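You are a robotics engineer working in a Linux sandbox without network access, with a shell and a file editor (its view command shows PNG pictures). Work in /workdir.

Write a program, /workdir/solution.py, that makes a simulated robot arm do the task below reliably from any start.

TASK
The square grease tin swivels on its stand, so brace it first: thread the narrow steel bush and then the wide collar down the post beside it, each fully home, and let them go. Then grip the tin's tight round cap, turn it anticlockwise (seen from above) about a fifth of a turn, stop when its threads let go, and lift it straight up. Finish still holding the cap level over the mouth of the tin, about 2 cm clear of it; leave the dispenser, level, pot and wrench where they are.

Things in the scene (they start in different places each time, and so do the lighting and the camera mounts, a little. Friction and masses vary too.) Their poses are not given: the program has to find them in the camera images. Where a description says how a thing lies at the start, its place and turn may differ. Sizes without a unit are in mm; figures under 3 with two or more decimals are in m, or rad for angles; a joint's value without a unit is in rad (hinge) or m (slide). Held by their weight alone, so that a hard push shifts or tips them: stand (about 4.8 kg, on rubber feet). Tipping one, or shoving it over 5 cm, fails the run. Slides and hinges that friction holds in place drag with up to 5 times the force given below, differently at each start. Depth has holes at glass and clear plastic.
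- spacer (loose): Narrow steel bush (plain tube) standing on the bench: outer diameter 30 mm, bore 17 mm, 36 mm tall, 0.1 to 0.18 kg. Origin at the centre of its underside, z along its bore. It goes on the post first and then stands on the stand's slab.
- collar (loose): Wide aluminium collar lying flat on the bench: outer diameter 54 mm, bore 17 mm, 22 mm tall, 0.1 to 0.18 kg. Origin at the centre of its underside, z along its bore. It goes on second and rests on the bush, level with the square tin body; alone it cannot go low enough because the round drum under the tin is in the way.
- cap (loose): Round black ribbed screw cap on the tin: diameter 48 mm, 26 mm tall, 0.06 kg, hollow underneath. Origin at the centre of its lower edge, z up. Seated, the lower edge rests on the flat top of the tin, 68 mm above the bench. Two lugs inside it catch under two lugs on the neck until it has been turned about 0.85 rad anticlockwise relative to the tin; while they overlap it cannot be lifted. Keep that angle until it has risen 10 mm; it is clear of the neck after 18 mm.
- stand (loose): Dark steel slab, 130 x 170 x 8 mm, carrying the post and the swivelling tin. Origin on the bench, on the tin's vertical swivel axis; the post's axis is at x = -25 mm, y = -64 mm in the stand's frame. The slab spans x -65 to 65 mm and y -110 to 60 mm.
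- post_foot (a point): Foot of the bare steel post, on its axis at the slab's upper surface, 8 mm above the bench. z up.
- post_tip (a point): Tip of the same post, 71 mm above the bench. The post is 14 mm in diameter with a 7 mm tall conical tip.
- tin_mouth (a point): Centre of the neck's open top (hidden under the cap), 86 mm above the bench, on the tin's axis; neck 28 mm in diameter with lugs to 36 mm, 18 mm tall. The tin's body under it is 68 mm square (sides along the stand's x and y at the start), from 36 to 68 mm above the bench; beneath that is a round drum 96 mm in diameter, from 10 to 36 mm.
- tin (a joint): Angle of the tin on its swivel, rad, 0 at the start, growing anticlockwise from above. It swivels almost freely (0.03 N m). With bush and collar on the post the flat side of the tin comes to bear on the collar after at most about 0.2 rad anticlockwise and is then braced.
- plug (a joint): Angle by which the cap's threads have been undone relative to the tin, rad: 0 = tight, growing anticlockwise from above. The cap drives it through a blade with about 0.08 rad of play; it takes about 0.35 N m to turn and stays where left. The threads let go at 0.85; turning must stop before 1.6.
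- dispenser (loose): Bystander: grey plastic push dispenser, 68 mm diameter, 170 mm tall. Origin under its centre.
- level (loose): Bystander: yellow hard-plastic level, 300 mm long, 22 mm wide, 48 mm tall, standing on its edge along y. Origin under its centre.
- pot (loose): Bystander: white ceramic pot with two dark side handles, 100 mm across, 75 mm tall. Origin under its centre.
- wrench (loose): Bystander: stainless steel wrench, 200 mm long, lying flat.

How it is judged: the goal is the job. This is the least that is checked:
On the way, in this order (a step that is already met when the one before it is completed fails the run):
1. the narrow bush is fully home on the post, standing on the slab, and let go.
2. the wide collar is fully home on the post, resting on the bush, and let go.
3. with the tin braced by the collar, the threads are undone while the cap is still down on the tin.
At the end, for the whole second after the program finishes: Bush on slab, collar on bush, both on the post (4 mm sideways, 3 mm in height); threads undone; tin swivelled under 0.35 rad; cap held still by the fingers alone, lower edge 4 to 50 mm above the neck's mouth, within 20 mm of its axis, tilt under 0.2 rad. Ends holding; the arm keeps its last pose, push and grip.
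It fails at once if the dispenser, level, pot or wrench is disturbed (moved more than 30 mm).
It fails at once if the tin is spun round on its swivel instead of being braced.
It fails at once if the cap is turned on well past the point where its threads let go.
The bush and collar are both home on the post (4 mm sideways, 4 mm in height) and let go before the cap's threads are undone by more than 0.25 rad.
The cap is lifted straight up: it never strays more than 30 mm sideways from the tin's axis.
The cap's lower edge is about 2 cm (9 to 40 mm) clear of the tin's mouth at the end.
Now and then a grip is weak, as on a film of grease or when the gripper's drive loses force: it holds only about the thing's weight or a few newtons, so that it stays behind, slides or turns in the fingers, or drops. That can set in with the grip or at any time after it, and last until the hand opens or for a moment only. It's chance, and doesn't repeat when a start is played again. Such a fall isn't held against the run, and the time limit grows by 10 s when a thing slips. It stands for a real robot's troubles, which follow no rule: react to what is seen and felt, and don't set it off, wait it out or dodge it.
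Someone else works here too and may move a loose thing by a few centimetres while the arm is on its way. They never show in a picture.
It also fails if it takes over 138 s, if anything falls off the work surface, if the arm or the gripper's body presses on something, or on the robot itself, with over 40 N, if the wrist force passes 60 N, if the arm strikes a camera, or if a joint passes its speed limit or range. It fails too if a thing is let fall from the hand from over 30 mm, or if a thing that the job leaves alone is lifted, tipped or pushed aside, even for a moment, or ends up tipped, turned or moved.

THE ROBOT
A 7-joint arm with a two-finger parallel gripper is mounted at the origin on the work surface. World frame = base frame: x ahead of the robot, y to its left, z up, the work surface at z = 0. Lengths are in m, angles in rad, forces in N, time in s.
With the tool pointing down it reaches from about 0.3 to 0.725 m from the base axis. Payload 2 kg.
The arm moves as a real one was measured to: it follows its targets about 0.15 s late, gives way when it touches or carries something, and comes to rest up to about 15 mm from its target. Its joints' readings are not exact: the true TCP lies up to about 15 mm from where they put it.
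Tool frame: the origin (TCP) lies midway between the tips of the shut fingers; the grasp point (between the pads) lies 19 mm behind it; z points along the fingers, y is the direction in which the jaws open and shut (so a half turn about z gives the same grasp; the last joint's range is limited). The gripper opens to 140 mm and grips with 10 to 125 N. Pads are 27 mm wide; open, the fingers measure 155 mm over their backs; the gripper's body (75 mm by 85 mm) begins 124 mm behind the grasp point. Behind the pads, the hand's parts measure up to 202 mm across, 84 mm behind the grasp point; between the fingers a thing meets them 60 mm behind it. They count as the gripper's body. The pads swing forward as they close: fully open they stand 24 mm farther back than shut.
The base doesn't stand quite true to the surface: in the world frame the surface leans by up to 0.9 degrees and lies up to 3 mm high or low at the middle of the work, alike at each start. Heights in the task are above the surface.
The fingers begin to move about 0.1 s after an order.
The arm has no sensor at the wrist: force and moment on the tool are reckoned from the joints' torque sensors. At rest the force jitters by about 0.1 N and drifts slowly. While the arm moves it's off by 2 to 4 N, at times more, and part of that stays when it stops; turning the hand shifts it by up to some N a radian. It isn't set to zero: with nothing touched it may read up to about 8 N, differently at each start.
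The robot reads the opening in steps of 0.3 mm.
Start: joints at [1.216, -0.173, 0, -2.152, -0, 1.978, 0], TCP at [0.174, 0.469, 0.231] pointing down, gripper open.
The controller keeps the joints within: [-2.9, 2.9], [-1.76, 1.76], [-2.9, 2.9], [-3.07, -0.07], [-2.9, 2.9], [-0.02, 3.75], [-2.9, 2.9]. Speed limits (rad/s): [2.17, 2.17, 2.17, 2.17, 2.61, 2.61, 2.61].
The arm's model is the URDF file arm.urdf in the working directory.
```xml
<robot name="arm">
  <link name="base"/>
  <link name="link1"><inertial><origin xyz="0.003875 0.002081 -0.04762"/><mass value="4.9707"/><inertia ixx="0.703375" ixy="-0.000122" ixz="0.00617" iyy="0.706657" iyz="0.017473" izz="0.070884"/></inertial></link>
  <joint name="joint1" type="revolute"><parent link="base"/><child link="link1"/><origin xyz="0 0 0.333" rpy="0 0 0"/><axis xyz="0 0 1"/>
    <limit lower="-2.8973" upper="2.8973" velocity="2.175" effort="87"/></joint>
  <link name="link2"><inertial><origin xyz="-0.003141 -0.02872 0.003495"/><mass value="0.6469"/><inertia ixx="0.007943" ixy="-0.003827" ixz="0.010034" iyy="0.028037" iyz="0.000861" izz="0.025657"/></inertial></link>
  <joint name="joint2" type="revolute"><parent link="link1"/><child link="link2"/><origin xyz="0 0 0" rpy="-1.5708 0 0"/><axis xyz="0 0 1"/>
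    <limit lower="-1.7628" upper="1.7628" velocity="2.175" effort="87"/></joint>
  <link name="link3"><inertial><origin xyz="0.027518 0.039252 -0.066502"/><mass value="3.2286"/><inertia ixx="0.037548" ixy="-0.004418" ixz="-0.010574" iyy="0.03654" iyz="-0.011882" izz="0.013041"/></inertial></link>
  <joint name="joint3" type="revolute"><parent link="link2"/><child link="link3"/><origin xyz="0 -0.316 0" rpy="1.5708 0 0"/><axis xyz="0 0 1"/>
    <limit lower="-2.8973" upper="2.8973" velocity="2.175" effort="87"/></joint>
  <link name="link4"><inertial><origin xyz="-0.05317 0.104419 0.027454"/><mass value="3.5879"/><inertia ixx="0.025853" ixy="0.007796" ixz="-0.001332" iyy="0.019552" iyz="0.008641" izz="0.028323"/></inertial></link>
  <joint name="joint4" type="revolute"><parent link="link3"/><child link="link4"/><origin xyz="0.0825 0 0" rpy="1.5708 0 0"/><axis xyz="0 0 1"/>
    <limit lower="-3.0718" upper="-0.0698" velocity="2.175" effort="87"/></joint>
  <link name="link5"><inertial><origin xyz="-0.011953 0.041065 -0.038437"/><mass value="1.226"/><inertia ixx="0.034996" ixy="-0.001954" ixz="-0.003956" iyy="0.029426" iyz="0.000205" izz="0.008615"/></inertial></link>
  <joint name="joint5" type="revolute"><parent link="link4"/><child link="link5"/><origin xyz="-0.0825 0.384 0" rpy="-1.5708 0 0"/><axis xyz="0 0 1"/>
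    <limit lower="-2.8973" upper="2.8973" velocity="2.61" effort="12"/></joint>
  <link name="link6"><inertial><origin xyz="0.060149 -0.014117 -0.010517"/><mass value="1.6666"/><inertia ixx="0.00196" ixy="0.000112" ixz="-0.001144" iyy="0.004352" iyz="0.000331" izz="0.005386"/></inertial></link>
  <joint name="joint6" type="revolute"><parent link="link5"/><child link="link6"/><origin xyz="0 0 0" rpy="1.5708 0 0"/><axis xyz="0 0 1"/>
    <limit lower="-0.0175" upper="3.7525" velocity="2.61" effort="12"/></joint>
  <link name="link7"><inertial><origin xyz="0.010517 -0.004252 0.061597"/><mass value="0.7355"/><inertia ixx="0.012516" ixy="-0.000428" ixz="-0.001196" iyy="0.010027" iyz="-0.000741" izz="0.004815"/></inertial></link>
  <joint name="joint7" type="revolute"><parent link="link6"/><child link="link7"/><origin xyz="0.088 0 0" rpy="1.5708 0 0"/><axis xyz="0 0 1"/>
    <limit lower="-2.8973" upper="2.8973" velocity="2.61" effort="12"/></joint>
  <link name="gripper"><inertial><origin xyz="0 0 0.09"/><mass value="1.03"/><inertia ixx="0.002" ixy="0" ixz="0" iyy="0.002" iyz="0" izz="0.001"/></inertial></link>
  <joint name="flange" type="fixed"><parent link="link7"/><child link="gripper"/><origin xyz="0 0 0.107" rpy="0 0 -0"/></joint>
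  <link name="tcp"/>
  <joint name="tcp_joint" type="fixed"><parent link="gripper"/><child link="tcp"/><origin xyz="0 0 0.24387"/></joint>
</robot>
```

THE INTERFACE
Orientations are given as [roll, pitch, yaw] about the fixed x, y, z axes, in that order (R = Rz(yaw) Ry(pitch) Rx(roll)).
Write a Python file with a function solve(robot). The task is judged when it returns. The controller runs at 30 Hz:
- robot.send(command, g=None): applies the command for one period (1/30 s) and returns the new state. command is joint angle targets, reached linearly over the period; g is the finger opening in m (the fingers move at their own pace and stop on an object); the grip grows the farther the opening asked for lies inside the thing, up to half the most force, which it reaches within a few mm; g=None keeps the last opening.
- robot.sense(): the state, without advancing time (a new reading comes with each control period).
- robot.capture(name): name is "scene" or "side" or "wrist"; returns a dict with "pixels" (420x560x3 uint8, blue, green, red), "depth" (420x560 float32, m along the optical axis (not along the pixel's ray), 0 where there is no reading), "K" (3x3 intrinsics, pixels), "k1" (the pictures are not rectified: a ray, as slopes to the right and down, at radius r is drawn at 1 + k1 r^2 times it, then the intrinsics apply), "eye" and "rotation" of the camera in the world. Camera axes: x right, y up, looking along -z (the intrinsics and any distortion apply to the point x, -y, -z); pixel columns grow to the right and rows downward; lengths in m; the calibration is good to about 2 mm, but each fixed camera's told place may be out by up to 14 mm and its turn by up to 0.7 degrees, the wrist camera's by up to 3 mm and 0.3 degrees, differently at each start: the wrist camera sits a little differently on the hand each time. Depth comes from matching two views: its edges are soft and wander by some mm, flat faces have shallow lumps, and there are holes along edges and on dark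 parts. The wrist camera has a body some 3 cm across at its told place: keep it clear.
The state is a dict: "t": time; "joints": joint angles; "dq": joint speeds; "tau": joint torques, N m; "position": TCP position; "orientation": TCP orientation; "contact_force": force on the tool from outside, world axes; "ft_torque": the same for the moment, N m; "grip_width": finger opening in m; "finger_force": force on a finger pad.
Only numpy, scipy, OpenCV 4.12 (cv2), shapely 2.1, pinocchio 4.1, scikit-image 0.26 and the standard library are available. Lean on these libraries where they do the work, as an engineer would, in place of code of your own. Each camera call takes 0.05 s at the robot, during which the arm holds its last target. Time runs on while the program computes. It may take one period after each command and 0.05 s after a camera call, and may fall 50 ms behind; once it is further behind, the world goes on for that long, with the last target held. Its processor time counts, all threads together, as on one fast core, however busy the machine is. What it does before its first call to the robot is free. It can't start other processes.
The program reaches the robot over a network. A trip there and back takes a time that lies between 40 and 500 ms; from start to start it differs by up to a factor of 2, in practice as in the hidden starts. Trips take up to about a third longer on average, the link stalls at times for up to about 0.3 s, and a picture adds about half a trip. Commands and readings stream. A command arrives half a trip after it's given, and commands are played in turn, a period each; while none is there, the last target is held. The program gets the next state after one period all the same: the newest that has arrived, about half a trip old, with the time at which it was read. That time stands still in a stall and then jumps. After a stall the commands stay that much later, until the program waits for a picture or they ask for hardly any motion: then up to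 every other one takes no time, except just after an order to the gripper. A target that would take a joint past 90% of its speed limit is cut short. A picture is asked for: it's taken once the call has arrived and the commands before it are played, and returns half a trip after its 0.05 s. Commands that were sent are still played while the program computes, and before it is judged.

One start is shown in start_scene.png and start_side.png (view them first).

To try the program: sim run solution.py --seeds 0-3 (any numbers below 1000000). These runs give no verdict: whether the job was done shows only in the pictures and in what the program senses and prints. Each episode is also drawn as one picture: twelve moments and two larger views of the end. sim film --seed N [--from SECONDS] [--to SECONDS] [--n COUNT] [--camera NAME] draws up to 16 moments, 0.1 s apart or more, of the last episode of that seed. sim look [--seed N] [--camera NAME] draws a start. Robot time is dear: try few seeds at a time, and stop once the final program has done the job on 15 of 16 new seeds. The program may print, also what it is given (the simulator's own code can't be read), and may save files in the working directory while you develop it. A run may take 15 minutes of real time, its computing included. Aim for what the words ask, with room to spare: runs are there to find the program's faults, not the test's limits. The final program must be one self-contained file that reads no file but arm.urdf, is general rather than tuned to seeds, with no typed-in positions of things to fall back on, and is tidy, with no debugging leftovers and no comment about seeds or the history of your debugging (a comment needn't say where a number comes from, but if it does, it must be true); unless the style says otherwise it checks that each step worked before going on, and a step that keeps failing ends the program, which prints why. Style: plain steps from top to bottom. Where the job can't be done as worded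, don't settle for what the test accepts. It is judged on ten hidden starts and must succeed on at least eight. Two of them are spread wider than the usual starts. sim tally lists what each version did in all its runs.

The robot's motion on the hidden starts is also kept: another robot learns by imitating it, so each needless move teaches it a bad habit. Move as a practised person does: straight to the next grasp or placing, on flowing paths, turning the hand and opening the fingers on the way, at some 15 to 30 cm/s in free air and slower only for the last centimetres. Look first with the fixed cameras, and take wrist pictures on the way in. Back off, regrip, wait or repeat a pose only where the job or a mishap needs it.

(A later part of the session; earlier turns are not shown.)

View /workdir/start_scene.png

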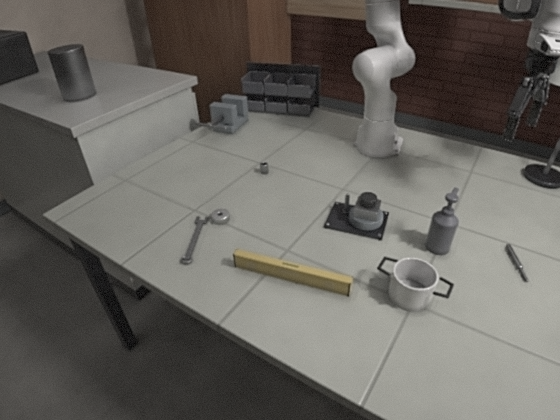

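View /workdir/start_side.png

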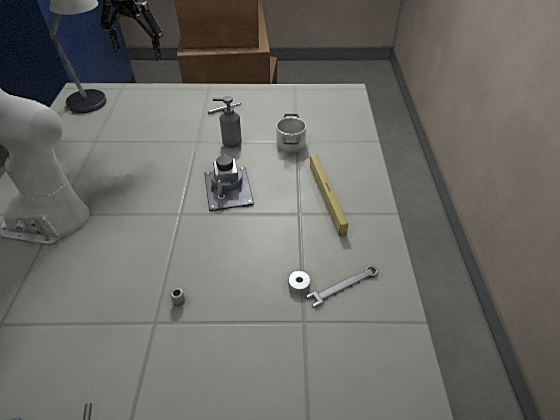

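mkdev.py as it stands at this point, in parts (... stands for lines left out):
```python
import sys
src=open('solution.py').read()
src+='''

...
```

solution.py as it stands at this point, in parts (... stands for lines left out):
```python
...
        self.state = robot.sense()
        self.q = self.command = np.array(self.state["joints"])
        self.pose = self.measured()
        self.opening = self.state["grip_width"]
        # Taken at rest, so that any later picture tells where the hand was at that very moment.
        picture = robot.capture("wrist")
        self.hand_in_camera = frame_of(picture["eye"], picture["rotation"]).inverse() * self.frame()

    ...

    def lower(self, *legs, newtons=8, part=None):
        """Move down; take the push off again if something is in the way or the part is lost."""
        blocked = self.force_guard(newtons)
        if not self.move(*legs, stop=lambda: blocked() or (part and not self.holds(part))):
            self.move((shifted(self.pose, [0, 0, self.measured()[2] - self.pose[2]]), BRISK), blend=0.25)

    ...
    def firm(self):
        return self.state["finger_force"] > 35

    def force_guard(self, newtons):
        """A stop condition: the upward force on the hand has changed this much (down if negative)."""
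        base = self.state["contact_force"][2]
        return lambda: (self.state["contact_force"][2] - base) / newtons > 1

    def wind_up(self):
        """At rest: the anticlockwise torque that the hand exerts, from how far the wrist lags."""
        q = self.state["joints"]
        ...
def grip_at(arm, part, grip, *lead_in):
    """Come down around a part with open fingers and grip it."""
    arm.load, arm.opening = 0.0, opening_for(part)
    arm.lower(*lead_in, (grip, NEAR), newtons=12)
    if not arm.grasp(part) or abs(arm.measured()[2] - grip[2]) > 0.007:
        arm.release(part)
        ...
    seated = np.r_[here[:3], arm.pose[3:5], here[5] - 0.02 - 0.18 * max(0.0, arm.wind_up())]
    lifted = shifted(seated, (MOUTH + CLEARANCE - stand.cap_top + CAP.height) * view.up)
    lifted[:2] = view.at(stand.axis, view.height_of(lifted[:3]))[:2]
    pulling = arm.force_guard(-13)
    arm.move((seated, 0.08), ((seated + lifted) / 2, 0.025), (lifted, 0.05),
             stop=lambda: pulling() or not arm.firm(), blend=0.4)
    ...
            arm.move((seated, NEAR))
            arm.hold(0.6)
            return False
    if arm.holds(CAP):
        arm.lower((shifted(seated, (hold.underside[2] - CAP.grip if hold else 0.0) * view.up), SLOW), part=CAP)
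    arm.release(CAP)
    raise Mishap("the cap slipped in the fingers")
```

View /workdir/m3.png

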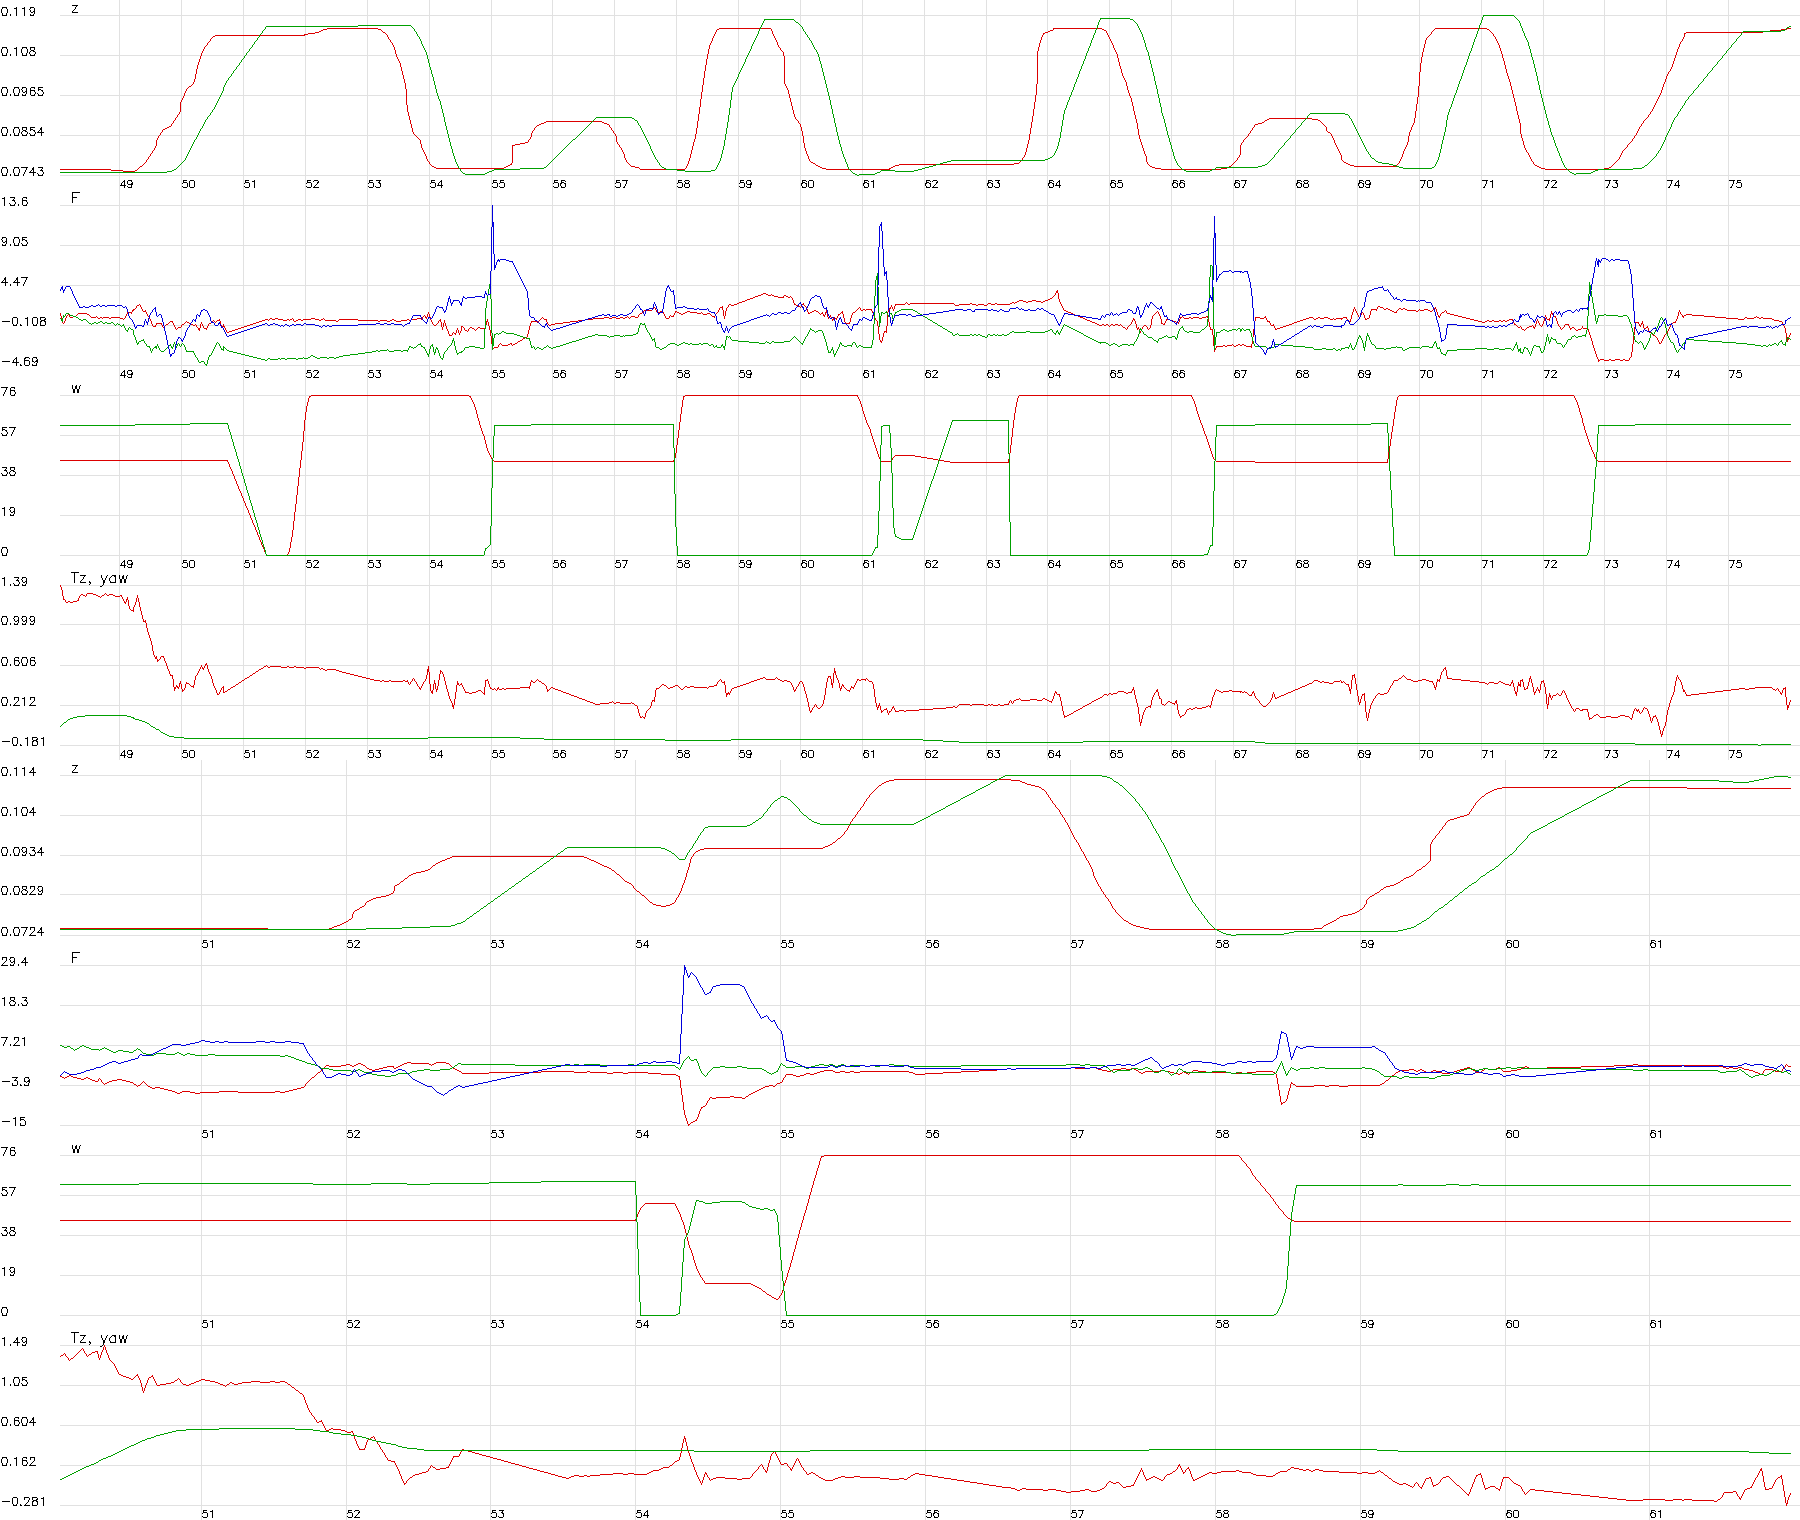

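```bash
cd /workdir; python3 - <<'E'
s=open('solution.py').read()
def R(a,b):
    global s
    assert s.count(a)==1,(s.count(a),a)
    s=s.replace(a,b)
def between(a,b,new):
    global s
    i=s.index(a);j=s.index(b,i) if b else len(s);s=s[:i]+new+s[j:]
between("    pulling = arm.force_guard(-13)","    if arm.holds(CAP):\n        arm.lower",'''    slack = min(arm.lift(), arm.lift_at_look)

    def pulling():
        return arm.lift() < slack - 10

    for legs in ([(seated, 0.08), ((seated + lifted) / 2, 0.025), (lifted, 0.05)], [(lifted, 0.025)]):
        arm.move(*legs, stop=lambda: pulling() or not arm.firm(), blend=0.4)
        view = arm.look()
        hold = find_held(view, CAP) if arm.holds(CAP) else None
        if not (hold and arm.firm() and hold.underside[2] < CAP.grip + 0.006 and abs(hold.up[0]) < 0.1):
            break
        underside = view.height_of(view.hand.act(hold.underside))
        print("  lifted", arm.state["t"], underside - MOUTH, hold)  # DEV
        if abs(underside - MOUTH - CLEARANCE) < 0.008:
            return True
        if underside < CAP.seat + 0.006 and pulling():
            arm.move((seated, NEAR))
            arm.hold(0.6)
            arm.lift_at_look = slack
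            return False
''')
between("    def force_guard(","    def wind_up",'''    def lift(self):
        """Upward force on the hand; its zero is unknown, so only changes count."""
        return self.state["contact_force"][2]

''')
R('''        blocked = self.force_guard(newtons)
        if not self.move(*legs, stop=lambda: blocked() or (part and not self.holds(part))):''','''        limit = self.lift() + newtons
        if not self.move(*legs, stop=lambda: self.lift() > limit or (part and not self.holds(part))):''')
R("            arm.lift_at_look = slack\n","")
R("min(arm.lift(), arm.lift_at_look)","min(arm.lift(), arm.free_lift)")
R('''    arm.lower(*lead_in, (grip, NEAR), newtons=12)''','''    arm.free_lift = arm.lift()
    arm.lower(*lead_in, (grip, NEAR), newtons=12)''')
R('''        self.opening = self.state["grip_width"]
''','''        self.opening = self.state["grip_width"]
        self.free_lift = self.lift()  # as read in free air before the last grip
''')
open('solution.py','w').write(s)
E
cp solution.py work.py; sed -i "s/open('solution.py')/open('work.py')/" mkdev.py; grep -v "# DEV" work.py > solution.py; cat solution.py | sed -n 1,420p
```

```bash
cd /workdir; sleep 1; sed -n '420,$p' solution.py; awk 'length>120' solution.py
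```

```text
"""Brace the grease tin with the bush and the collar, then undo its cap and lift it clear.

The fixed cameras give the rough layout. The wrist camera gives every place that has to be
exact, measured from the hand, so that errors in the joint readings cancel.
A pose is [x, y, z, tilt about x, tilt about y, yaw] of a hand that points down at zero tilt.
Units are m, rad, N and s; heights are above the bench.
"""
from collections import namedtuple

import cv2
import numpy as np
import pinocchio as pin
from scipy.optimize import least_squares

# ---------------------------------------------------------------- The things
# seat: height of the underside when home; grip: height of the fingertips above the underside.
Part = namedtuple("Part", "name radius height seat grip")
BUSH = Part("bush", 0.015, 0.036, 0.008, 0.012)
COLLAR = Part("collar", 0.027, 0.022, 0.044, 0.006)
CAP = Part("cap", 0.024, 0.026, 0.068, 0.005)
BORE = 0.0085
PART_WEIGHT = 1.4
MOUTH = 0.086
POST_TIP = 0.071
POST_IN_STAND = np.array([-0.025, -0.064])
DRUM_RADIUS = 0.048
SLAB_CENTRE, SLAB_HALF = np.array([0.0, -0.025]), np.array([0.065, 0.085])
WORK_LOW, WORK_HIGH = np.array([0.22, -0.55]), np.array([0.88, 0.45])

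IDLE_TURN = 0.28                         # of the cap, to brace the tin and take up the blade's play
BLADE_GIVE = 0.21                        # rad per N m by which the threads lag the cap under load
UNDONE_AIM, UNDONE_ENOUGH = 1.10, 0.96   # the threads let go at 0.85 and must stay short of 1.6
CLEARANCE = 0.02                         # of the lifted cap above the mouth

# ---------------------------------------------------------------- The arm
RATE = 30
FAST, BRISK, LEANING, NEAR, SLOW = 0.28, 0.18, 0.12, 0.07, 0.035
TURN_RADIUS = 0.18                       # length of path that one rad of turning counts as
HOVER = 0.105                            # fingertips clear the tin and its cap at this height
REACH = 0.76
WRIST_LIMIT = 2.75
JOINT_SPEED = 1.3
PAD_HALF_WIDTH = 0.0135
JOINT_STIFFNESS = np.diag([40.0, 30, 50, 25, 35, 25, 10])
FLANGE_STIFFNESS = np.diag([400.0, 400, 400, 15, 15, 15])
FRICTION_BIAS = np.array([0.0, -0.72, 0.08, 0.58, 0.0, 0.2, -0.04])
FRICTION_DRY = np.array([0.82, 0.9, 0.8, 0.53, 0.75, 0.88, 0.35])
FRICTION_VISCOUS = np.array([0.0, 0.0, 0.0, 0.0, 1.2, 1.3, 0.7])
FIXED_CAMERAS = ["side", "scene"]
TRIES = 5


class Mishap(Exception):
    """A step did not work, and may be tried again."""


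class Failure(Exception):
    """The job cannot go on."""


def frame_of(position, angles):
    return pin.SE3(pin.rpy.rpyToMatrix(np.array(angles, float)), np.array(position, float))


def rotation_of(pose):
    return pin.exp3(np.array([pose[3], pose[4], 0.0])) @ pin.rpy.rpyToMatrix(np.pi, 0.0, pose[5])


def pose_at(point, up, yaw):
    """Pose at a point with the fingers pointing against `up`."""
    up = up / np.linalg.norm(up)
    return np.r_[point, np.array([-up[1], up[0]]) / np.sinc(np.arccos(up[2]) / np.pi), yaw]


def shifted(pose, offset):
    return pose + np.r_[offset, 0, 0, 0]


def length_of(change):
    return np.linalg.norm(change * ([1] * 3 + [TURN_RADIUS] * 3), axis=-1)


def turned(xy, angle):
    c, s = np.cos(angle), np.sin(angle)
    return xy @ np.array([[c, s], [-s, c]])


class Arm:
    """Streams smooth paths, leading the soft arm by what its friction and its load take."""

    def __init__(self, robot):
        self.robot = robot
        self.model = pin.buildModelFromUrdf("arm.urdf")
        self.data = self.model.createData()
        self.tcp, self.flange = self.model.getFrameId("tcp"), self.model.getFrameId("gripper")
        self.heading = np.zeros(7)    # per joint, -1 to 1: the way it last moved
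        self.load = 0.0
        self.swivel = False           # the third joint is used only to lean the hand far over
        self.state = robot.sense()
        self.q = self.command = np.array(self.state["joints"])
        self.pose = self.measured()
        self.opening = self.state["grip_width"]
        self.free_lift = self.lift()  # as read in free air before the last grip
        # Taken at rest, so that any later picture tells where the hand was at that very moment.
        picture = robot.capture("wrist")
        self.hand_in_camera = frame_of(picture["eye"], picture["rotation"]).inverse() * self.frame()

    def frame(self):
        return frame_of(self.state["position"], self.state["orientation"])

    def measured(self):
        """Pose of the hand by the newest reading; the yaw is continuous over the wrist's range."""
        q, hand = self.state["joints"], self.frame()
        pose = pose_at(hand.translation, -hand.rotation[:, 2], q[0] + q[2] - q[6])
        pose[5] -= pin.log3(rotation_of(pose).T @ hand.rotation)[2]
        return pose

    def jacobian(self, q, frame):
        return pin.computeFrameJacobian(self.model, self.data, q, frame, pin.LOCAL_WORLD_ALIGNED)

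    def stiffness(self, q):
        jac = self.jacobian(q, self.flange)
        return JOINT_STIFFNESS + jac.T @ FLANGE_STIFFNESS @ jac

    def friction(self):
        return FRICTION_BIAS + FRICTION_DRY * self.heading

    def joints_for(self, pose, q):
        """Inverse kinematics for a pose close to the joints q."""
        axes, free = rotation_of(pose), [j for j in range(7) if self.swivel or j != 2]
        q = q.copy()
        for _ in range(2):
            jac = self.jacobian(q, self.tcp)[:, free]
            at = pin.updateFramePlacement(self.model, self.data, self.tcp)
            error = np.r_[pose[:3] - at.translation, pin.log3(axes @ at.rotation.T)]
            q[free] += np.linalg.solve(jac.T @ jac + 1e-4 * np.eye(len(free)), jac.T @ error)
        return q

    def can_follow(self, poses):
        """Whether the joints stay in range, and turn at a moderate rate, on a path through poses."""
        q, corners = self.q, [self.pose] + poses
        low, high = self.model.lowerPositionLimit + 0.1, self.model.upperPositionLimit - [0.1, 0.1, 0.1, 0.6, 0.1, 0.1, 0.1]
        for start, end in zip(corners, corners[1:]):
            for pose in np.linspace(start, end, int(length_of(end - start) / 0.01) + 2)[1:]:
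                q, before = self.joints_for(pose, q), q
                if np.abs(q - before).max() > 0.13 or (q < low).any() or (q > high).any():
                    return False
        return True

    def step(self, q):
        """One control period toward the joints q."""
        change, self.q = q - self.q, q
        self.heading = np.clip(self.heading + np.clip(change / 0.0005, -0.4, 0.4), -1, 1)
        torque = self.friction() + FRICTION_VISCOUS * change * RATE + self.jacobian(q, self.tcp)[2] * self.load
        self.command = np.clip(q + np.linalg.solve(self.stiffness(q), torque),
                               self.model.lowerPositionLimit + 0.03, self.model.upperPositionLimit - 0.03)
        self.state = self.robot.send(self.command, self.opening)

    def glide(self, pose):
        """To the next pose of a path: in one period, or in more if a joint would turn too fast."""
        goal = self.joints_for(pose, self.q)
        periods = int(np.abs(goal - self.q).max() * RATE / JOINT_SPEED) + 1
        for q in np.linspace(self.q, goal, periods + 1)[1:]:
            self.step(q)

    def move(self, *legs, stop=None, blend=0.55):
        """Flow through (pose, speed) legs without halting. Returns False if `stop` cut it short."""
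        corners = np.array([self.pose] + [pose for pose, _ in legs])
        lengths = length_of(np.diff(corners, axis=0))
        times = np.r_[0, np.cumsum(lengths / [speed for _, speed in legs] + 1e-6)]
        window = np.hanning(int(blend * RATE) + 2)[1:-1]
        ticks = np.arange(2 - len(window), times[-1] * RATE + len(window)) / RATE
        path = np.array([np.convolve(np.interp(ticks, times, c), window / window.sum(), "valid")
                         for c in corners.T]).T
        for pose in path:
            velocity, self.pose = pose - self.pose, pose
            self.glide(pose)
            if stop and stop():
                for share in (0.8, 0.6, 0.4, 0.2):
                    self.pose = self.pose + share * velocity
                    self.glide(self.pose)
                return False
        return True

    def lower(self, *legs, newtons=8, part=None):
        """Move down; take the push off again if something is in the way or the part is lost."""
        limit = self.lift() + newtons
        if not self.move(*legs, stop=lambda: self.lift() > limit or (part and not self.holds(part))):
            self.move((shifted(self.pose, [0, 0, self.measured()[2] - self.pose[2]]), BRISK), blend=0.25)

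    def hold(self, seconds, until=None):
        """Stay put for a time, or until a condition is met. Returns whether it was."""
        for _ in range(round(seconds * RATE)):
            self.step(self.q)
            if until and until():
                return True
        return False

    def look(self):
        """A wrist picture, once the commands given so far are played."""
        self.hold(0.1)
        picture = self.robot.capture("wrist")
        self.state = self.robot.sense()
        return View(picture, frame_of(picture["eye"], picture["rotation"]) * self.hand_in_camera)

    def grasp(self, part):
        """Shut the fingers softly; tells whether they hold something of the part's width firmly."""
        for self.opening in np.arange(self.opening, 2 * part.radius - 0.006, -0.09 / RATE):
            self.step(self.q)
        self.opening = 0.0
        self.hold(1.5, until=lambda: self.firm() or self.state["grip_width"] < 2 * part.radius - 0.01)
        return self.holds(part) and self.firm()

    def release(self, part):
        self.load, self.opening = 0.0, opening_for(part)
        if not self.hold(2.0, until=lambda: self.state["grip_width"] > 2 * part.radius + 0.003):
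            raise Failure(f"the fingers do not let go of the {part.name}")

    def holds(self, part):
        """The opening reads a few mm small under load."""
        return -0.008 < self.state["grip_width"] - 2 * part.radius < 0.003

    def firm(self):
        return self.state["finger_force"] > 35

    def lift(self):
        """Upward force on the hand; its zero is unknown, so only changes count."""
        return self.state["contact_force"][2]

    def wind_up(self):
        """At rest: the anticlockwise torque that the hand exerts, from how far the wrist lags."""
        q = self.state["joints"]
        return -(self.stiffness(q) @ (self.command - q) - self.friction())[6]


def opening_for(part):
    return 2 * part.radius + 0.028


def reachable_yaw(xy, yaw):
    """The yaw nearest to the given one that the last joint allows over a place."""
    bearing = np.arctan2(xy[1], xy[0])
    return np.clip(yaw, bearing - WRIST_LIMIT, bearing + WRIST_LIMIT)


# ---------------------------------------------------------------- Seeing
Stand = namedtuple("Stand", "axis post cap_top")
# base: height of what the part rests on; along: direction of its bore if it lies on its side.
Sighting = namedtuple("Sighting", "xy base along")
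# In the tool frame: centre of the held part's underside, and its upward axis.
Hold = namedtuple("Hold", "underside up")


class View:
    """A depth picture as points: their place on the bench (xy) and their height above it (h)."""
    rays = {}

    def __init__(self, picture, hand=None):
        depth, lens = picture["depth"], picture["K"]
        key = (lens.tobytes(), picture["k1"])
        if key not in View.rays:
            rows, cols = np.indices(depth.shape, dtype=np.float32)
            slopes = cv2.undistortPoints(np.dstack([cols, rows]).reshape(-1, 1, 2), lens,
                                         np.array([picture["k1"], 0, 0, 0]))[:, 0]
            View.rays[key] = np.c_[slopes * [1, -1], -np.ones(len(slopes))].astype(np.float32)
        camera = frame_of(picture["eye"], picture["rotation"]).homogeneous.astype(np.float32)
        points = (View.rays[key] * depth.reshape(-1, 1)) @ camera[:3, :3].T + camera[:3, 3]
        points[depth.ravel() == 0] = np.nan
        self.points = points.reshape(*depth.shape, 3)
        self.hand = hand
        self.close = hand is not None

        sample = self.points[::5, ::5].reshape(-1, 3).astype(float)
        sample = sample[(np.abs(sample[:, 2]) < 0.05) & in_work_area(sample[:, :2])]
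        if len(sample) < 200:
            raise Failure("the camera does not see the bench")
        self.plane, _ = fit_plane(sample, np.median(sample[:, 2]), (0.012, 0.006, 0.004, 0.003, 0.003))
        self.up = normal_of(self.plane)
        up = self.up.astype(np.float32)
        self.h = self.points @ up - np.float32(self.plane[2] * up[2])
        self.xy = self.points[..., :2] - self.h[..., None] * up[:2]

    def at(self, xy, height):
        """World point at a height above a place on the bench."""
        return np.r_[xy, self.plane @ np.r_[xy, 1]] + height * self.up

    def pose(self, xy, height, yaw):
        """Pose of the hand square to the bench."""
        return pose_at(self.at(xy, height), self.up, yaw)

    def height_of(self, point):
        return (point - self.at(point[:2], 0)) @ self.up

    def around(self, xy, outer, inner=0.0):
        """Mask of the pixels in a disc or a ring about a place, without the hand's body above it."""
        square = (self.xy[..., 0] - np.float32(xy[0])) ** 2 + (self.xy[..., 1] - np.float32(xy[1])) ** 2
        return (square < outer ** 2) & (square >= inner ** 2) & (self.h < 0.12)

    def obstacles(self, floor):
        """Mask of what rises above a height, without specks or the hovering hand and its soft edges."""
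        hand = cv2.dilate((self.h > HOVER - 0.006).astype(np.uint8), np.ones((15, 15), np.uint8))
        raised = (cv2.blur(np.nan_to_num(self.h), (3, 3)) > floor) & (hand == 0)
        solid = cv2.morphologyEx(raised.astype(np.uint8), cv2.MORPH_OPEN, np.ones((3, 3), np.uint8))
        return (solid > 0) & np.isfinite(self.h)

    def level(self, mask, percentile=50):
        return np.percentile(self.h[mask], percentile) if mask.any() else np.nan

    def find_top(self, radius, top, moat, avoid=(), least=0.3):
        """Place of the round top that best stands out from the ring around it, or None.

        top, moat: ranges of height expected on it and in the ring; avoid: (place, radius) pairs."""
        cell, stride = 0.004, 2 if self.close else 1
        xy, h = self.xy[::stride, ::stride].reshape(-1, 2), self.h[::stride, ::stride].ravel()
        keep = in_work_area(xy) & (h < top[1] + 0.035) & (np.hypot(*xy.T) < REACH + radius)
        xy, h = xy[keep], h[keep]
        for place, reach in avoid:
            keep = np.hypot(*(xy - place).T) > reach
            xy, h = xy[keep], h[keep]
        size = ((WORK_HIGH - WORK_LOW) / cell).astype(int) + 1
        index = ((xy - WORK_LOW) / cell).astype(int) @ [size[1], 1]
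        span = np.hypot(*np.mgrid[-12:13, -12:13]) * cell

        def count(weights, kernel):
            grid = np.bincount(index, weights, size.prod()).reshape(size).astype(np.float32)
            return cv2.filter2D(grid, -1, kernel.astype(np.float32))

        disc, ring = span < radius - 0.002, (span > radius + 0.008) & (span < radius + 0.018)
        on_top = (h > top[0]) & (h < top[1])
        score = ((count(on_top, disc) - 2 * count(h > top[1], disc)) / (count(None, disc) + 15)
                 * count((h > moat[0]) & (h < moat[1]), ring) / (count(None, ring) + 5))
        best = np.unravel_index(score.argmax(), score.shape)
        if score[best] < least:
            return None
        place, xy = WORK_LOW + (np.array(best) + 0.5) * cell, xy[on_top].astype(float)
        for _ in range(3):
            place = xy[np.hypot(*(xy - place).T) < radius + 0.008].mean(0)
        return place

    def centre_of(self, xy, radius, top):
        """Exact centre of a round top near xy, from its outline; or None."""
        face = self.around(xy, radius + 0.008) & (np.abs(self.h - top) < 0.004)
        return fit_rims(self.xy[outline(face)], self.xy[face].mean(0), radius) if face.any() else None


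def in_work_area(xy):
    x, y = xy.T
    return (x > WORK_LOW[0]) & (x < WORK_HIGH[0]) & (y > WORK_LOW[1]) & (y < WORK_HIGH[1])


def fit_plane(points, level, tolerances):
    """Plane z = a x + b y + c grown from the points near a level; and which points lie on it."""
    basis = np.c_[points[:, :2], np.ones(len(points))]
    misfit = points[:, 2] - level
    for tolerance in tolerances:
        on = np.abs(misfit) < tolerance
        plane = np.linalg.lstsq(basis[on], points[on, 2], rcond=None)[0]
        misfit = points[:, 2] - basis @ plane
    return plane, on


def normal_of(plane):
    return np.r_[-plane[:2], 1] / np.linalg.norm(np.r_[plane[:2], 1])


def outline(mask):
    """Pixels on the inner and outer edges of a mask, ignoring pinholes in it."""
    square = np.ones((3, 3), np.uint8)
    return mask & (cv2.erode(cv2.morphologyEx(mask.astype(np.uint8), cv2.MORPH_CLOSE, square), square) == 0)


def fit_rims(edge, guess, radius):
    """Centre that puts edge points on the outer rim or on the bore; None if too few fit."""
    if len(edge) < 30:
        return None

    def misfit(x):
        r = np.hypot(*(edge - x[:2]).T)
        return np.where(r > (radius + BORE) / 2, r - radius + x[2], r - BORE - x[2])

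    fit = least_squares(misfit, np.r_[guess, 0.0], loss="cauchy", f_scale=0.001, x_scale=0.001, max_nfev=40)
    return fit.x[:2] if (np.abs(fit.fun) < 0.0015).mean() > 0.55 else None


def find_stand(view):
    """The tin's axis from its cap, and the post from the way the slab is turned; or None."""
    top = CAP.seat + CAP.height
    axis = view.find_top(CAP.radius, (top - 0.009, top + (0.022 if view.close else 0.006)), (0.025, 0.078))
    if axis is not None and view.close:
        top = view.level(view.around(axis, CAP.radius - 0.006))
        axis = view.centre_of(axis, CAP.radius, top)
    if axis is None:
        return None
    near = view.around(axis, 0.14, 0.055) & (view.h < 0.012)
    every = max(1, near.sum() // 6000)
    xy, raised = view.xy[near][::every] - axis, np.clip((view.h[near][::every] - 0.004) / 0.002, -1, 1)

    def cover(yaw):
        beyond = np.abs(turned(xy, -yaw) - SLAB_CENTRE) - SLAB_HALF
        return raised @ np.clip(-np.maximum(*beyond.T) / 0.002, -1, 1)

    yaw = 0.0
    for reach, steps in ((np.pi, 43), (0.12, 13), (0.02, 17)):
        yaw = max(yaw + np.linspace(-reach, reach, steps), key=cover)
    return Stand(axis, axis + turned(POST_IN_STAND, yaw), top)


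def find_part(view, part, stand):
    """The bush or the collar where it rests on the bench or on the slab; or None."""
    avoid = [(stand.axis, DRUM_RADIUS + 0.008), (stand.post, 0.012 if part is BUSH else 0.02)]
    if part is BUSH:
        collar = view.find_top(COLLAR.radius, (0.014, 0.028), (-0.02, 0.013), avoid, least=0.58)
        avoid += [] if collar is None else [(collar, COLLAR.radius + 0.004)]
    # From afar a small top is blurred and seems lower; from close by it may be told on the slab too.
    top = (0.68 * part.height, part.height + 0.01) if view.close else (0.6 * part.height, part.height + 0.006)
    xy = view.find_top(part.radius, top, (-0.02, 0.013), avoid)
    if xy is None or not view.close:
        return None if xy is None else Sighting(xy, 0.0, None)
    base = view.level(view.around(xy, part.radius + 0.016, part.radius + 0.008) & (view.h < 0.013))
    body = view.around(xy, part.radius + 0.012) & (view.h > base + 0.01) & (view.h < base + part.height + 0.008)
```

```text
    body = view.around(xy, part.radius + 0.012) & (view.h > base + 0.01) & (view.h < base + part.height + 0.008)
    top = view.level(body, 75)
    if part is BUSH and top - base < 0.033 and view.level(view.around(xy, 0.005)) > top - 0.004:
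        ridge = view.xy[body & (view.h > top - 0.003)].astype(float)
        return Sighting(ridge.mean(0), base, np.linalg.eigh(np.cov(ridge.T))[1][:, 1])
    xy = view.centre_of(xy, part.radius, top)
    return None if xy is None else Sighting(xy, max(0.0, top - part.height), None)


def find_held(view, part):
    """How a part sits between the fingers, from its top face; or None."""
    hand = view.hand.homogeneous.astype(np.float32)
    local = (view.points - hand[:3, 3]) @ hand[:3, :3]
    x, y, z = np.moveaxis(local, 2, 0)
    between = (np.abs(x) < part.radius + 0.015) & (np.abs(y) < part.radius + 0.004) & (z > -0.045) & (z < 0.008)
    middle = local[between & (np.abs(y) < part.radius - 0.005)].astype(float)
    if len(middle) < 150:
        return None
    plane, on = fit_plane(middle, np.percentile(middle[:, 2], 30), (0.004, 0.003, 0.002, 0.002, 0.0015, 0.001))
    up = -normal_of(plane)
    face = between & (np.abs(z - plane[0] * x - plane[1] * y - plane[2]) < 0.003)
    foreshortening = np.array([-up[2], 1.0])
    centre = fit_rims(local[outline(face)][:, :2] / foreshortening,
                      middle[on, :2].mean(0) / foreshortening, part.radius)
    if centre is None:
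        return None
    centre = centre * foreshortening
    # The pads keep the part square sideways, and a very small lean is within the depth's error.
    up = -normal_of(np.array([plane[0] if abs(plane[0]) > 0.03 else 0.0, 0.0]))
    return Hold(np.r_[centre, plane @ np.r_[centre, 1]] - part.height * up, up)


def height_on_post(view, part, stand):
    """Height of the underside of the part, if its top face surrounds the post; else NaN."""
    ring = view.around(stand.post, part.radius - 0.002, max(BORE, part.radius - 0.009))
    ring &= (view.h > part.seat + part.height - 0.006) & (view.h < POST_TIP + part.height)
    xy, h = view.xy[ring] - stand.post, view.h[ring]
    counts, edges = np.histogram(h, np.arange(0, 0.12, 0.001))
    face = np.abs(h - edges[np.convolve(counts, np.ones(3), "same").argmax()] - 0.0005) < 0.002
    # The post hides part of the face, but most of one side must be seen.
    sectors = np.histogram(np.arctan2(*xy[face].T), 12, (-np.pi, np.pi))[0]
    return np.median(h[face]) - part.height if (sectors > 4).sum() >= 5 else np.nan


def is_home(view, part, stand):
    return abs(height_on_post(view, part, stand) - part.seat) < 0.002


def clear_yaw(view, part, seen, wanted):
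    """Yaw near the wanted one at which both open fingers come down beside the part on nothing else."""
    smear = 0.012 if view.close else 0.028    # of the part's own soft edge
    points = view.xy[view.obstacles(seen.base + 0.004) & view.around(seen.xy, 0.10, part.radius + smear)]

    def cost(yaw):
        beyond = np.abs(turned(points - seen.xy, -yaw)) - [PAD_HALF_WIDTH, opening_for(part) / 2 + 0.012]
        gaps = np.hypot(*np.maximum(beyond, 0).T)
        return np.clip(1 - gaps / 0.012, 0, 1).sum() / 10 + abs(yaw - wanted)

    return min(reachable_yaw(seen.xy, wanted + np.linspace(-1.5, 1.5, 21)), key=cost)


def post_yaw(stand):
    """Hand yaw at the post: the fingers pass beside the tin and the camera is over the cap."""
    out = stand.post - stand.axis
    return reachable_yaw(stand.post, np.arctan2(out[0], -out[1]) - np.pi / 2)


def survey(arm, find, what, cameras, view=None):
    """Find a thing in a picture already taken, or else with each camera in turn."""
    found = view and find(view)
    for camera in cameras:
        if not found:
            view = arm.look() if camera == "wrist" else View(arm.robot.capture(camera))
            found = find(view)
    if not found:
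        raise Failure(f"no camera finds the {what}")
    return view, found


# ---------------------------------------------------------------- The steps
def travel(arm, view, goal, stop=None):
    """To a pose above the things: up from among them first, or down only late if starting high."""
    height = view.height_of(arm.pose[:3])
    if height < HOVER - 0.005:
        rise = max(HOVER, view.height_of(goal[:3])) - height
        legs = [(shifted(arm.pose, min(rise, 0.015) * view.up), NEAR)] if arm.load else []
        legs.append((shifted(arm.pose, rise * view.up), BRISK))
    else:
        via = (arm.pose + goal) / 2
        via[2] = max(arm.pose[2], goal[2])
        legs = [(via, FAST)]
    return arm.move(*legs, (goal, FAST), stop=stop)


def pose_holding(view, hold, xy, height, yaw):
    """Pose of the hand that has the held part upright with its underside at a place and height."""
    lean = rotation_of(view.pose(xy, height, yaw)) @ (hold.up * [-1, -1, 1])
    pose = pose_at(view.at(xy, height), lean, yaw)
    return shifted(pose, -rotation_of(pose) @ hold.underside)


def plan_standing_up(arm, view, seen, spot, lean):
    """Shortest free path that grips a lying bush with the hand leaning and stands it on a spot; or None."""
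    things = view.points[view.obstacles(0.012) & ~view.around(seen.xy, 0.028)][::4]

    def crowded(pose):
        x, y, z = ((things - pose[:3]) @ rotation_of(pose)).T
        fingers = (np.abs(x) < 0.02) & (np.abs(y) < 0.045 - 0.5 * z) & (z < 0.002) & (z > -0.12)
        return (fingers | (np.abs(x + 0.025) < 0.075) & (np.abs(y) < 0.08) & (z < -0.12)).sum() > 15

    plans, rise = [], 0.1 * view.up
    centre = view.at(seen.xy, seen.base + BUSH.radius)
    for way in (seen.along, -seen.along):
        down = view.at(seen.xy + way, 0) - view.at(seen.xy, 0)
        for yaw in np.arctan2(way[1], way[0]) + np.pi * np.arange(-2, 2):
            grip = pose_at(centre - 0.0015 * view.up, view.up - np.tan(lean) * down, yaw)
            axes = rotation_of(grip)
            hold = Hold((centre + BUSH.height / 2 * down - grip[:3]) @ axes, -down @ axes)
            for turn in np.linspace(-np.pi, np.pi, 9):
                rest = pose_holding(view, hold, spot, -0.002, yaw + turn)
                plans.append([shifted(grip, 0.7 * rise), grip, shifted(grip, rise), shifted(rest, rise), rest,
                              shifted(rest, 0.7 * rise), view.pose(spot, HOVER, reachable_yaw(spot, yaw + turn))])
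    plans.sort(key=lambda path: length_of(np.diff([arm.pose] + path, axis=0)).sum())
    return next((path for path in plans if not crowded(path[1]) and not crowded(path[4])
                 and arm.can_follow(path)), None)


def stand_up(arm, view, seen, spot):
    """Stand a fallen bush on end again, and finish above it."""
    start, arm.swivel = arm.pose, True
    path = plan_standing_up(arm, view, seen, spot, 0.79) or plan_standing_up(arm, view, seen, spot, 0.55)
    if not path:
        raise Failure("the bush lies on its side where the hand cannot stand it up")
    over, grip, raised, above, rest, away, hover = path
    arm.move((over, LEANING), (grip, NEAR))
    if not arm.grasp(BUSH):
        arm.release(BUSH)
        arm.move((over, LEANING), (start, LEANING))
        arm.swivel = False
        raise Mishap("no good grip on the lying bush")
    arm.move((raised, LEANING), (above, LEANING), (shifted(rest, 0.015 * view.up), LEANING), (rest, SLOW))
    arm.hold(0.3)
    arm.release(BUSH)
    arm.move((away, LEANING), (hover, LEANING))
    arm.swivel = False


def grip_at(arm, part, grip, *lead_in):
    """Come down around a part with open fingers and grip it."""
    arm.load, arm.opening = 0.0, opening_for(part)
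    arm.free_lift = arm.lift()
    arm.lower(*lead_in, (grip, NEAR), newtons=12)
    if not arm.grasp(part) or abs(arm.measured()[2] - grip[2]) > 0.007:
        arm.release(part)
        raise Mishap(f"no good grip on the {part.name}")
    arm.load = 0.0 if part is CAP else PART_WEIGHT


def pick_up(arm, part, layout, seen, stand, spot):
    """Come in over the part, look again, and grip it. Returns the wrist view."""
    arm.opening = opening_for(part)
    travel(arm, layout, layout.pose(seen.xy, HOVER, clear_yaw(layout, part, seen, post_yaw(stand))))
    view = arm.look()
    seen = find_part(view, part, stand)
    if seen and seen.along is not None:
        print("the bush lies on its side: standing it up")
        stand_up(arm, view, seen, spot)
        view = arm.look()
        seen = find_part(view, part, stand)
    if not seen or seen.along is not None:
        raise Mishap(f"the {part.name} is not standing under the hand")
    grip = view.pose(seen.xy, seen.base + part.grip, clear_yaw(view, part, seen, arm.pose[5]))
    grip_at(arm, part, grip, (shifted(grip, 0.06 * view.up), BRISK), (shifted(grip, 0.015 * view.up), 0.14))
    return view


def carry(arm, part, view, stand, pickup):
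    """Bring the gripped part to just short of the post, gripping anew if it goes weak as it is lifted."""
    outward = (stand.post - stand.axis) / np.linalg.norm(POST_IN_STAND)
    hover = view.pose(stand.post + 0.015 * outward, POST_TIP + 0.031 + part.grip, post_yaw(stand))

    def barely_lifted(reach):
        return np.linalg.norm(arm.pose[:3] - pickup[:3]) < reach

    for _ in range(TRIES):
        if travel(arm, view, hover, stop=lambda: not arm.holds(part) or (barely_lifted(0.014) and not arm.firm())):
            return
        if not barely_lifted(0.024):
            raise Mishap(f"the {part.name} slipped out of the fingers")
        print(f"the grip on the {part.name} went weak: gripping it again")
        grip_at(arm, part, pickup)
    arm.release(part)
    raise Mishap(f"the grip on the {part.name} keeps going weak")


def put_back(arm, part, view, pickup):
    """Return a badly held part to where it was picked up, and let go once it rests there."""
    travel(arm, view, shifted(pickup, (HOVER - part.grip) * view.up))
    arm.lower((shifted(pickup, 0.03 * view.up), BRISK), (pickup, SLOW), part=part)
    arm.release(part)


def thread(arm, part, stand, pickup):
    """Slide the held part home on the post and let go. Returns the last view and the stand."""
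    for _ in range(TRIES + 1):
        view = arm.look()
        dropped = not arm.holds(part)
        if dropped:
            arm.release(part)
            view = arm.look()
        stand = find_stand(view) or stand
        height = height_on_post(view, part, stand)
        if is_home(view, part, stand):
            arm.release(part)
            return view, stand
        if dropped:
            raise Mishap(f"the {part.name} slipped out of the fingers")
        if part.seat < height < POST_TIP - 0.008:    # on the post, but not all the way down
            push = arm.measured()[2] - (height - part.seat + 0.006) - arm.pose[2]
            arm.lower((shifted(arm.pose, push * view.up), SLOW), newtons=14)
            continue
        hold = find_held(view, part)
        if not hold or abs(hold.up[0]) > 0.3 or abs(hold.underside[0]) > 0.015:
            put_back(arm, part, view, pickup)
            raise Mishap(f"the {part.name} sat askew in the fingers")
        above, entered, home = (pose_holding(view, hold, stand.post, h, post_yaw(stand))
                                for h in (POST_TIP + 0.014, POST_TIP - 0.025, part.seat - 0.005))
        if view.height_of(view.hand.act(hold.underside)) < POST_TIP + 0.005:    # caught on the tip
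            arm.move((np.r_[arm.pose[:2], above[2], arm.pose[3:]], NEAR))
            continue
        arm.lower((above, NEAR), (entered, SLOW), (home, NEAR))
    raise Failure(f"the {part.name} does not go home on the post")


def fit_on_post(arm, part, layout, stand):
    """Fetch a part and thread it, starting over after a mishap. Returns the last view and the stand."""
    spot, cameras = None, FIXED_CAMERAS
    for _ in range(TRIES):
        layout, seen = survey(arm, lambda view: find_part(view, part, stand), part.name, cameras, layout)
        spot = seen.xy if spot is None else spot
        try:
            view = pick_up(arm, part, layout, seen, stand, spot)
            pickup = arm.pose
            carry(arm, part, view, stand, pickup)
            return thread(arm, part, stand, pickup)
        except Mishap as mishap:
            print(f"{mishap}: looking for it again")
        arm.load, arm.opening = 0.0, opening_for(part)
        arm.move((shifted(arm.pose, max(0.0, HOVER - layout.height_of(arm.pose[:3])) * layout.up), BRISK))
        arm.hold(0.3)
        layout, cameras = None, ["wrist"] + FIXED_CAMERAS
    raise Failure(f"gave up on the {part.name} after {TRIES} tries")


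def grip_cap(arm, view, stand):
    """Come in over the cap, look, and grip it. Returns the view and the stand."""
    arm.opening = opening_for(CAP)
    for _ in range(TRIES):
        travel(arm, view, view.pose(stand.axis, stand.cap_top + 0.018, arm.pose[5]))
        view = arm.look()
        seen = find_stand(view)
        if not seen:
            continue
        stand = seen
        grip = view.pose(stand.axis, stand.cap_top - CAP.height + CAP.grip, arm.pose[5])
        try:
            grip_at(arm, CAP, grip, (shifted(grip, 0.028 * view.up), NEAR))
            return view, stand
        except Mishap as mishap:
            print(f"{mishap}: trying again")
    raise Failure("cannot find the cap on the tin and grip it firmly")


def twist(arm, angle):
    """Turn the gripped cap anticlockwise, stopping if the grip weakens.

    Returns how far the hand turned without slipping, and the threads' drag (None after a slip)."""
    start, yaws, torques = arm.measured()[5], [], []

    def weakened():
        yaws.append(arm.measured()[5] - start)
        torques.append(-arm.state["ft_torque"][2])
        return not arm.firm()

    def at_rest():
        return weakened() or (abs(arm.state["dq"][6]) < 0.02 and arm.pose[5] - arm.measured()[5] < 0.12)

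    finished = arm.move((arm.pose + [0, 0, 0, 0, 0, angle], 0.75 * TURN_RADIUS), stop=weakened)
    if finished:
        arm.hold(1.5, until=at_rest)
    if not (finished and arm.firm()):
        return yaws[-1], None
    if arm.wind_up() > 0.28:
        return yaws[-1], arm.wind_up()
    # The fingers squeeze but nothing resists: they slid from where the torque fell away, or all along.
    fall = np.convolve(torques, np.r_[-np.ones(5), np.ones(5)] / 5, "valid")
    return (yaws[fall.argmax() + 4] if fall.max() > 0.35 else 0.0), None


def undo_threads(arm, cap_turn):
    """Turn the cap on from an angle until its threads have let go, gripping anew if it slips."""
    drag, wound = 1.0, False
    for _ in range(TRIES):
        turn, felt = twist(arm, IDLE_TURN + UNDONE_AIM - cap_turn + (0.0 if wound else (BLADE_GIVE + 0.04) * drag))
        drag = felt or drag
        cap_turn = max(cap_turn + turn - (0.0 if wound else BLADE_GIVE * drag), min(cap_turn + turn, IDLE_TURN))
        wound = felt is not None
        if not wound:
            print("the cap turned in the fingers: gripping it again")
            cap_turn = max(cap_turn, IDLE_TURN / 3)    # even a weak grip may have swivelled the tin
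            arm.release(CAP)
            arm.grasp(CAP)
        if cap_turn - IDLE_TURN > UNDONE_ENOUGH:
            return
    raise Failure("the cap's threads do not come undone")


def lift_cap(arm, view, stand):
    """Lift the cap straight up; tells whether it came, and raises Mishap if it slipped."""
    # Wound up, the cap would bind on its blade, so the hand eases off as it starts to rise.
    here = arm.measured()
    seated = np.r_[here[:3], arm.pose[3:5], here[5] - 0.02 - 0.18 * max(0.0, arm.wind_up())]
    lifted = shifted(seated, (MOUTH + CLEARANCE - stand.cap_top + CAP.height) * view.up)
    lifted[:2] = view.at(stand.axis, view.height_of(lifted[:3]))[:2]
    slack = min(arm.lift(), arm.free_lift)

    def pulling():
        return arm.lift() < slack - 10

    for legs in ([(seated, 0.08), ((seated + lifted) / 2, 0.025), (lifted, 0.05)], [(lifted, 0.025)]):
        arm.move(*legs, stop=lambda: pulling() or not arm.firm(), blend=0.4)
        view = arm.look()
        hold = find_held(view, CAP) if arm.holds(CAP) else None
        if not (hold and arm.firm() and hold.underside[2] < CAP.grip + 0.006 and abs(hold.up[0]) < 0.1):
            break
        underside = view.height_of(view.hand.act(hold.underside))
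        if abs(underside - MOUTH - CLEARANCE) < 0.008:
            return True
        if underside < CAP.seat + 0.006 and pulling():
            arm.move((seated, NEAR))
            arm.hold(0.6)
            return False
    if arm.holds(CAP):
        arm.lower((shifted(seated, (hold.underside[2] - CAP.grip if hold else 0.0) * view.up), SLOW), part=CAP)
    arm.release(CAP)
    raise Mishap("the cap slipped in the fingers")


def take_cap_off(arm, view, stand):
    for _ in range(TRIES):
        try:
            if lift_cap(arm, view, stand):
                return
            # The lugs catch over the first 0.6 rad or so of the threads: go on from the middle of that.
            print("the lugs still hold the cap: turning it farther")
            undo_threads(arm, IDLE_TURN + 0.3)
        except Mishap as mishap:
            print(f"{mishap}: gripping it again")
            view, stand = grip_cap(arm, view, stand)
    raise Failure("the cap does not come off")


def solve(robot):
    try:
        arm = Arm(robot)
        layout, stand = survey(arm, find_stand, "tin", FIXED_CAMERAS)
        view, stand = fit_on_post(arm, BUSH, layout, stand)
        view, stand = fit_on_post(arm, COLLAR, layout, stand)
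        view, stand = grip_cap(arm, view, stand)
        if not is_home(view, COLLAR, stand):
            raise Failure("the collar does not brace the tin")
        undo_threads(arm, 0.0)
        take_cap_off(arm, view, stand)
        print("done: the tin is braced and its cap is held clear of the mouth")
    except Failure as failure:
        print(f"stopped: {failure}")
        low, high = self.model.lowerPositionLimit + 0.1, self.model.upperPositionLimit - [0.1, 0.1, 0.1, 0.6, 0.1, 0.1, 0.1]
```

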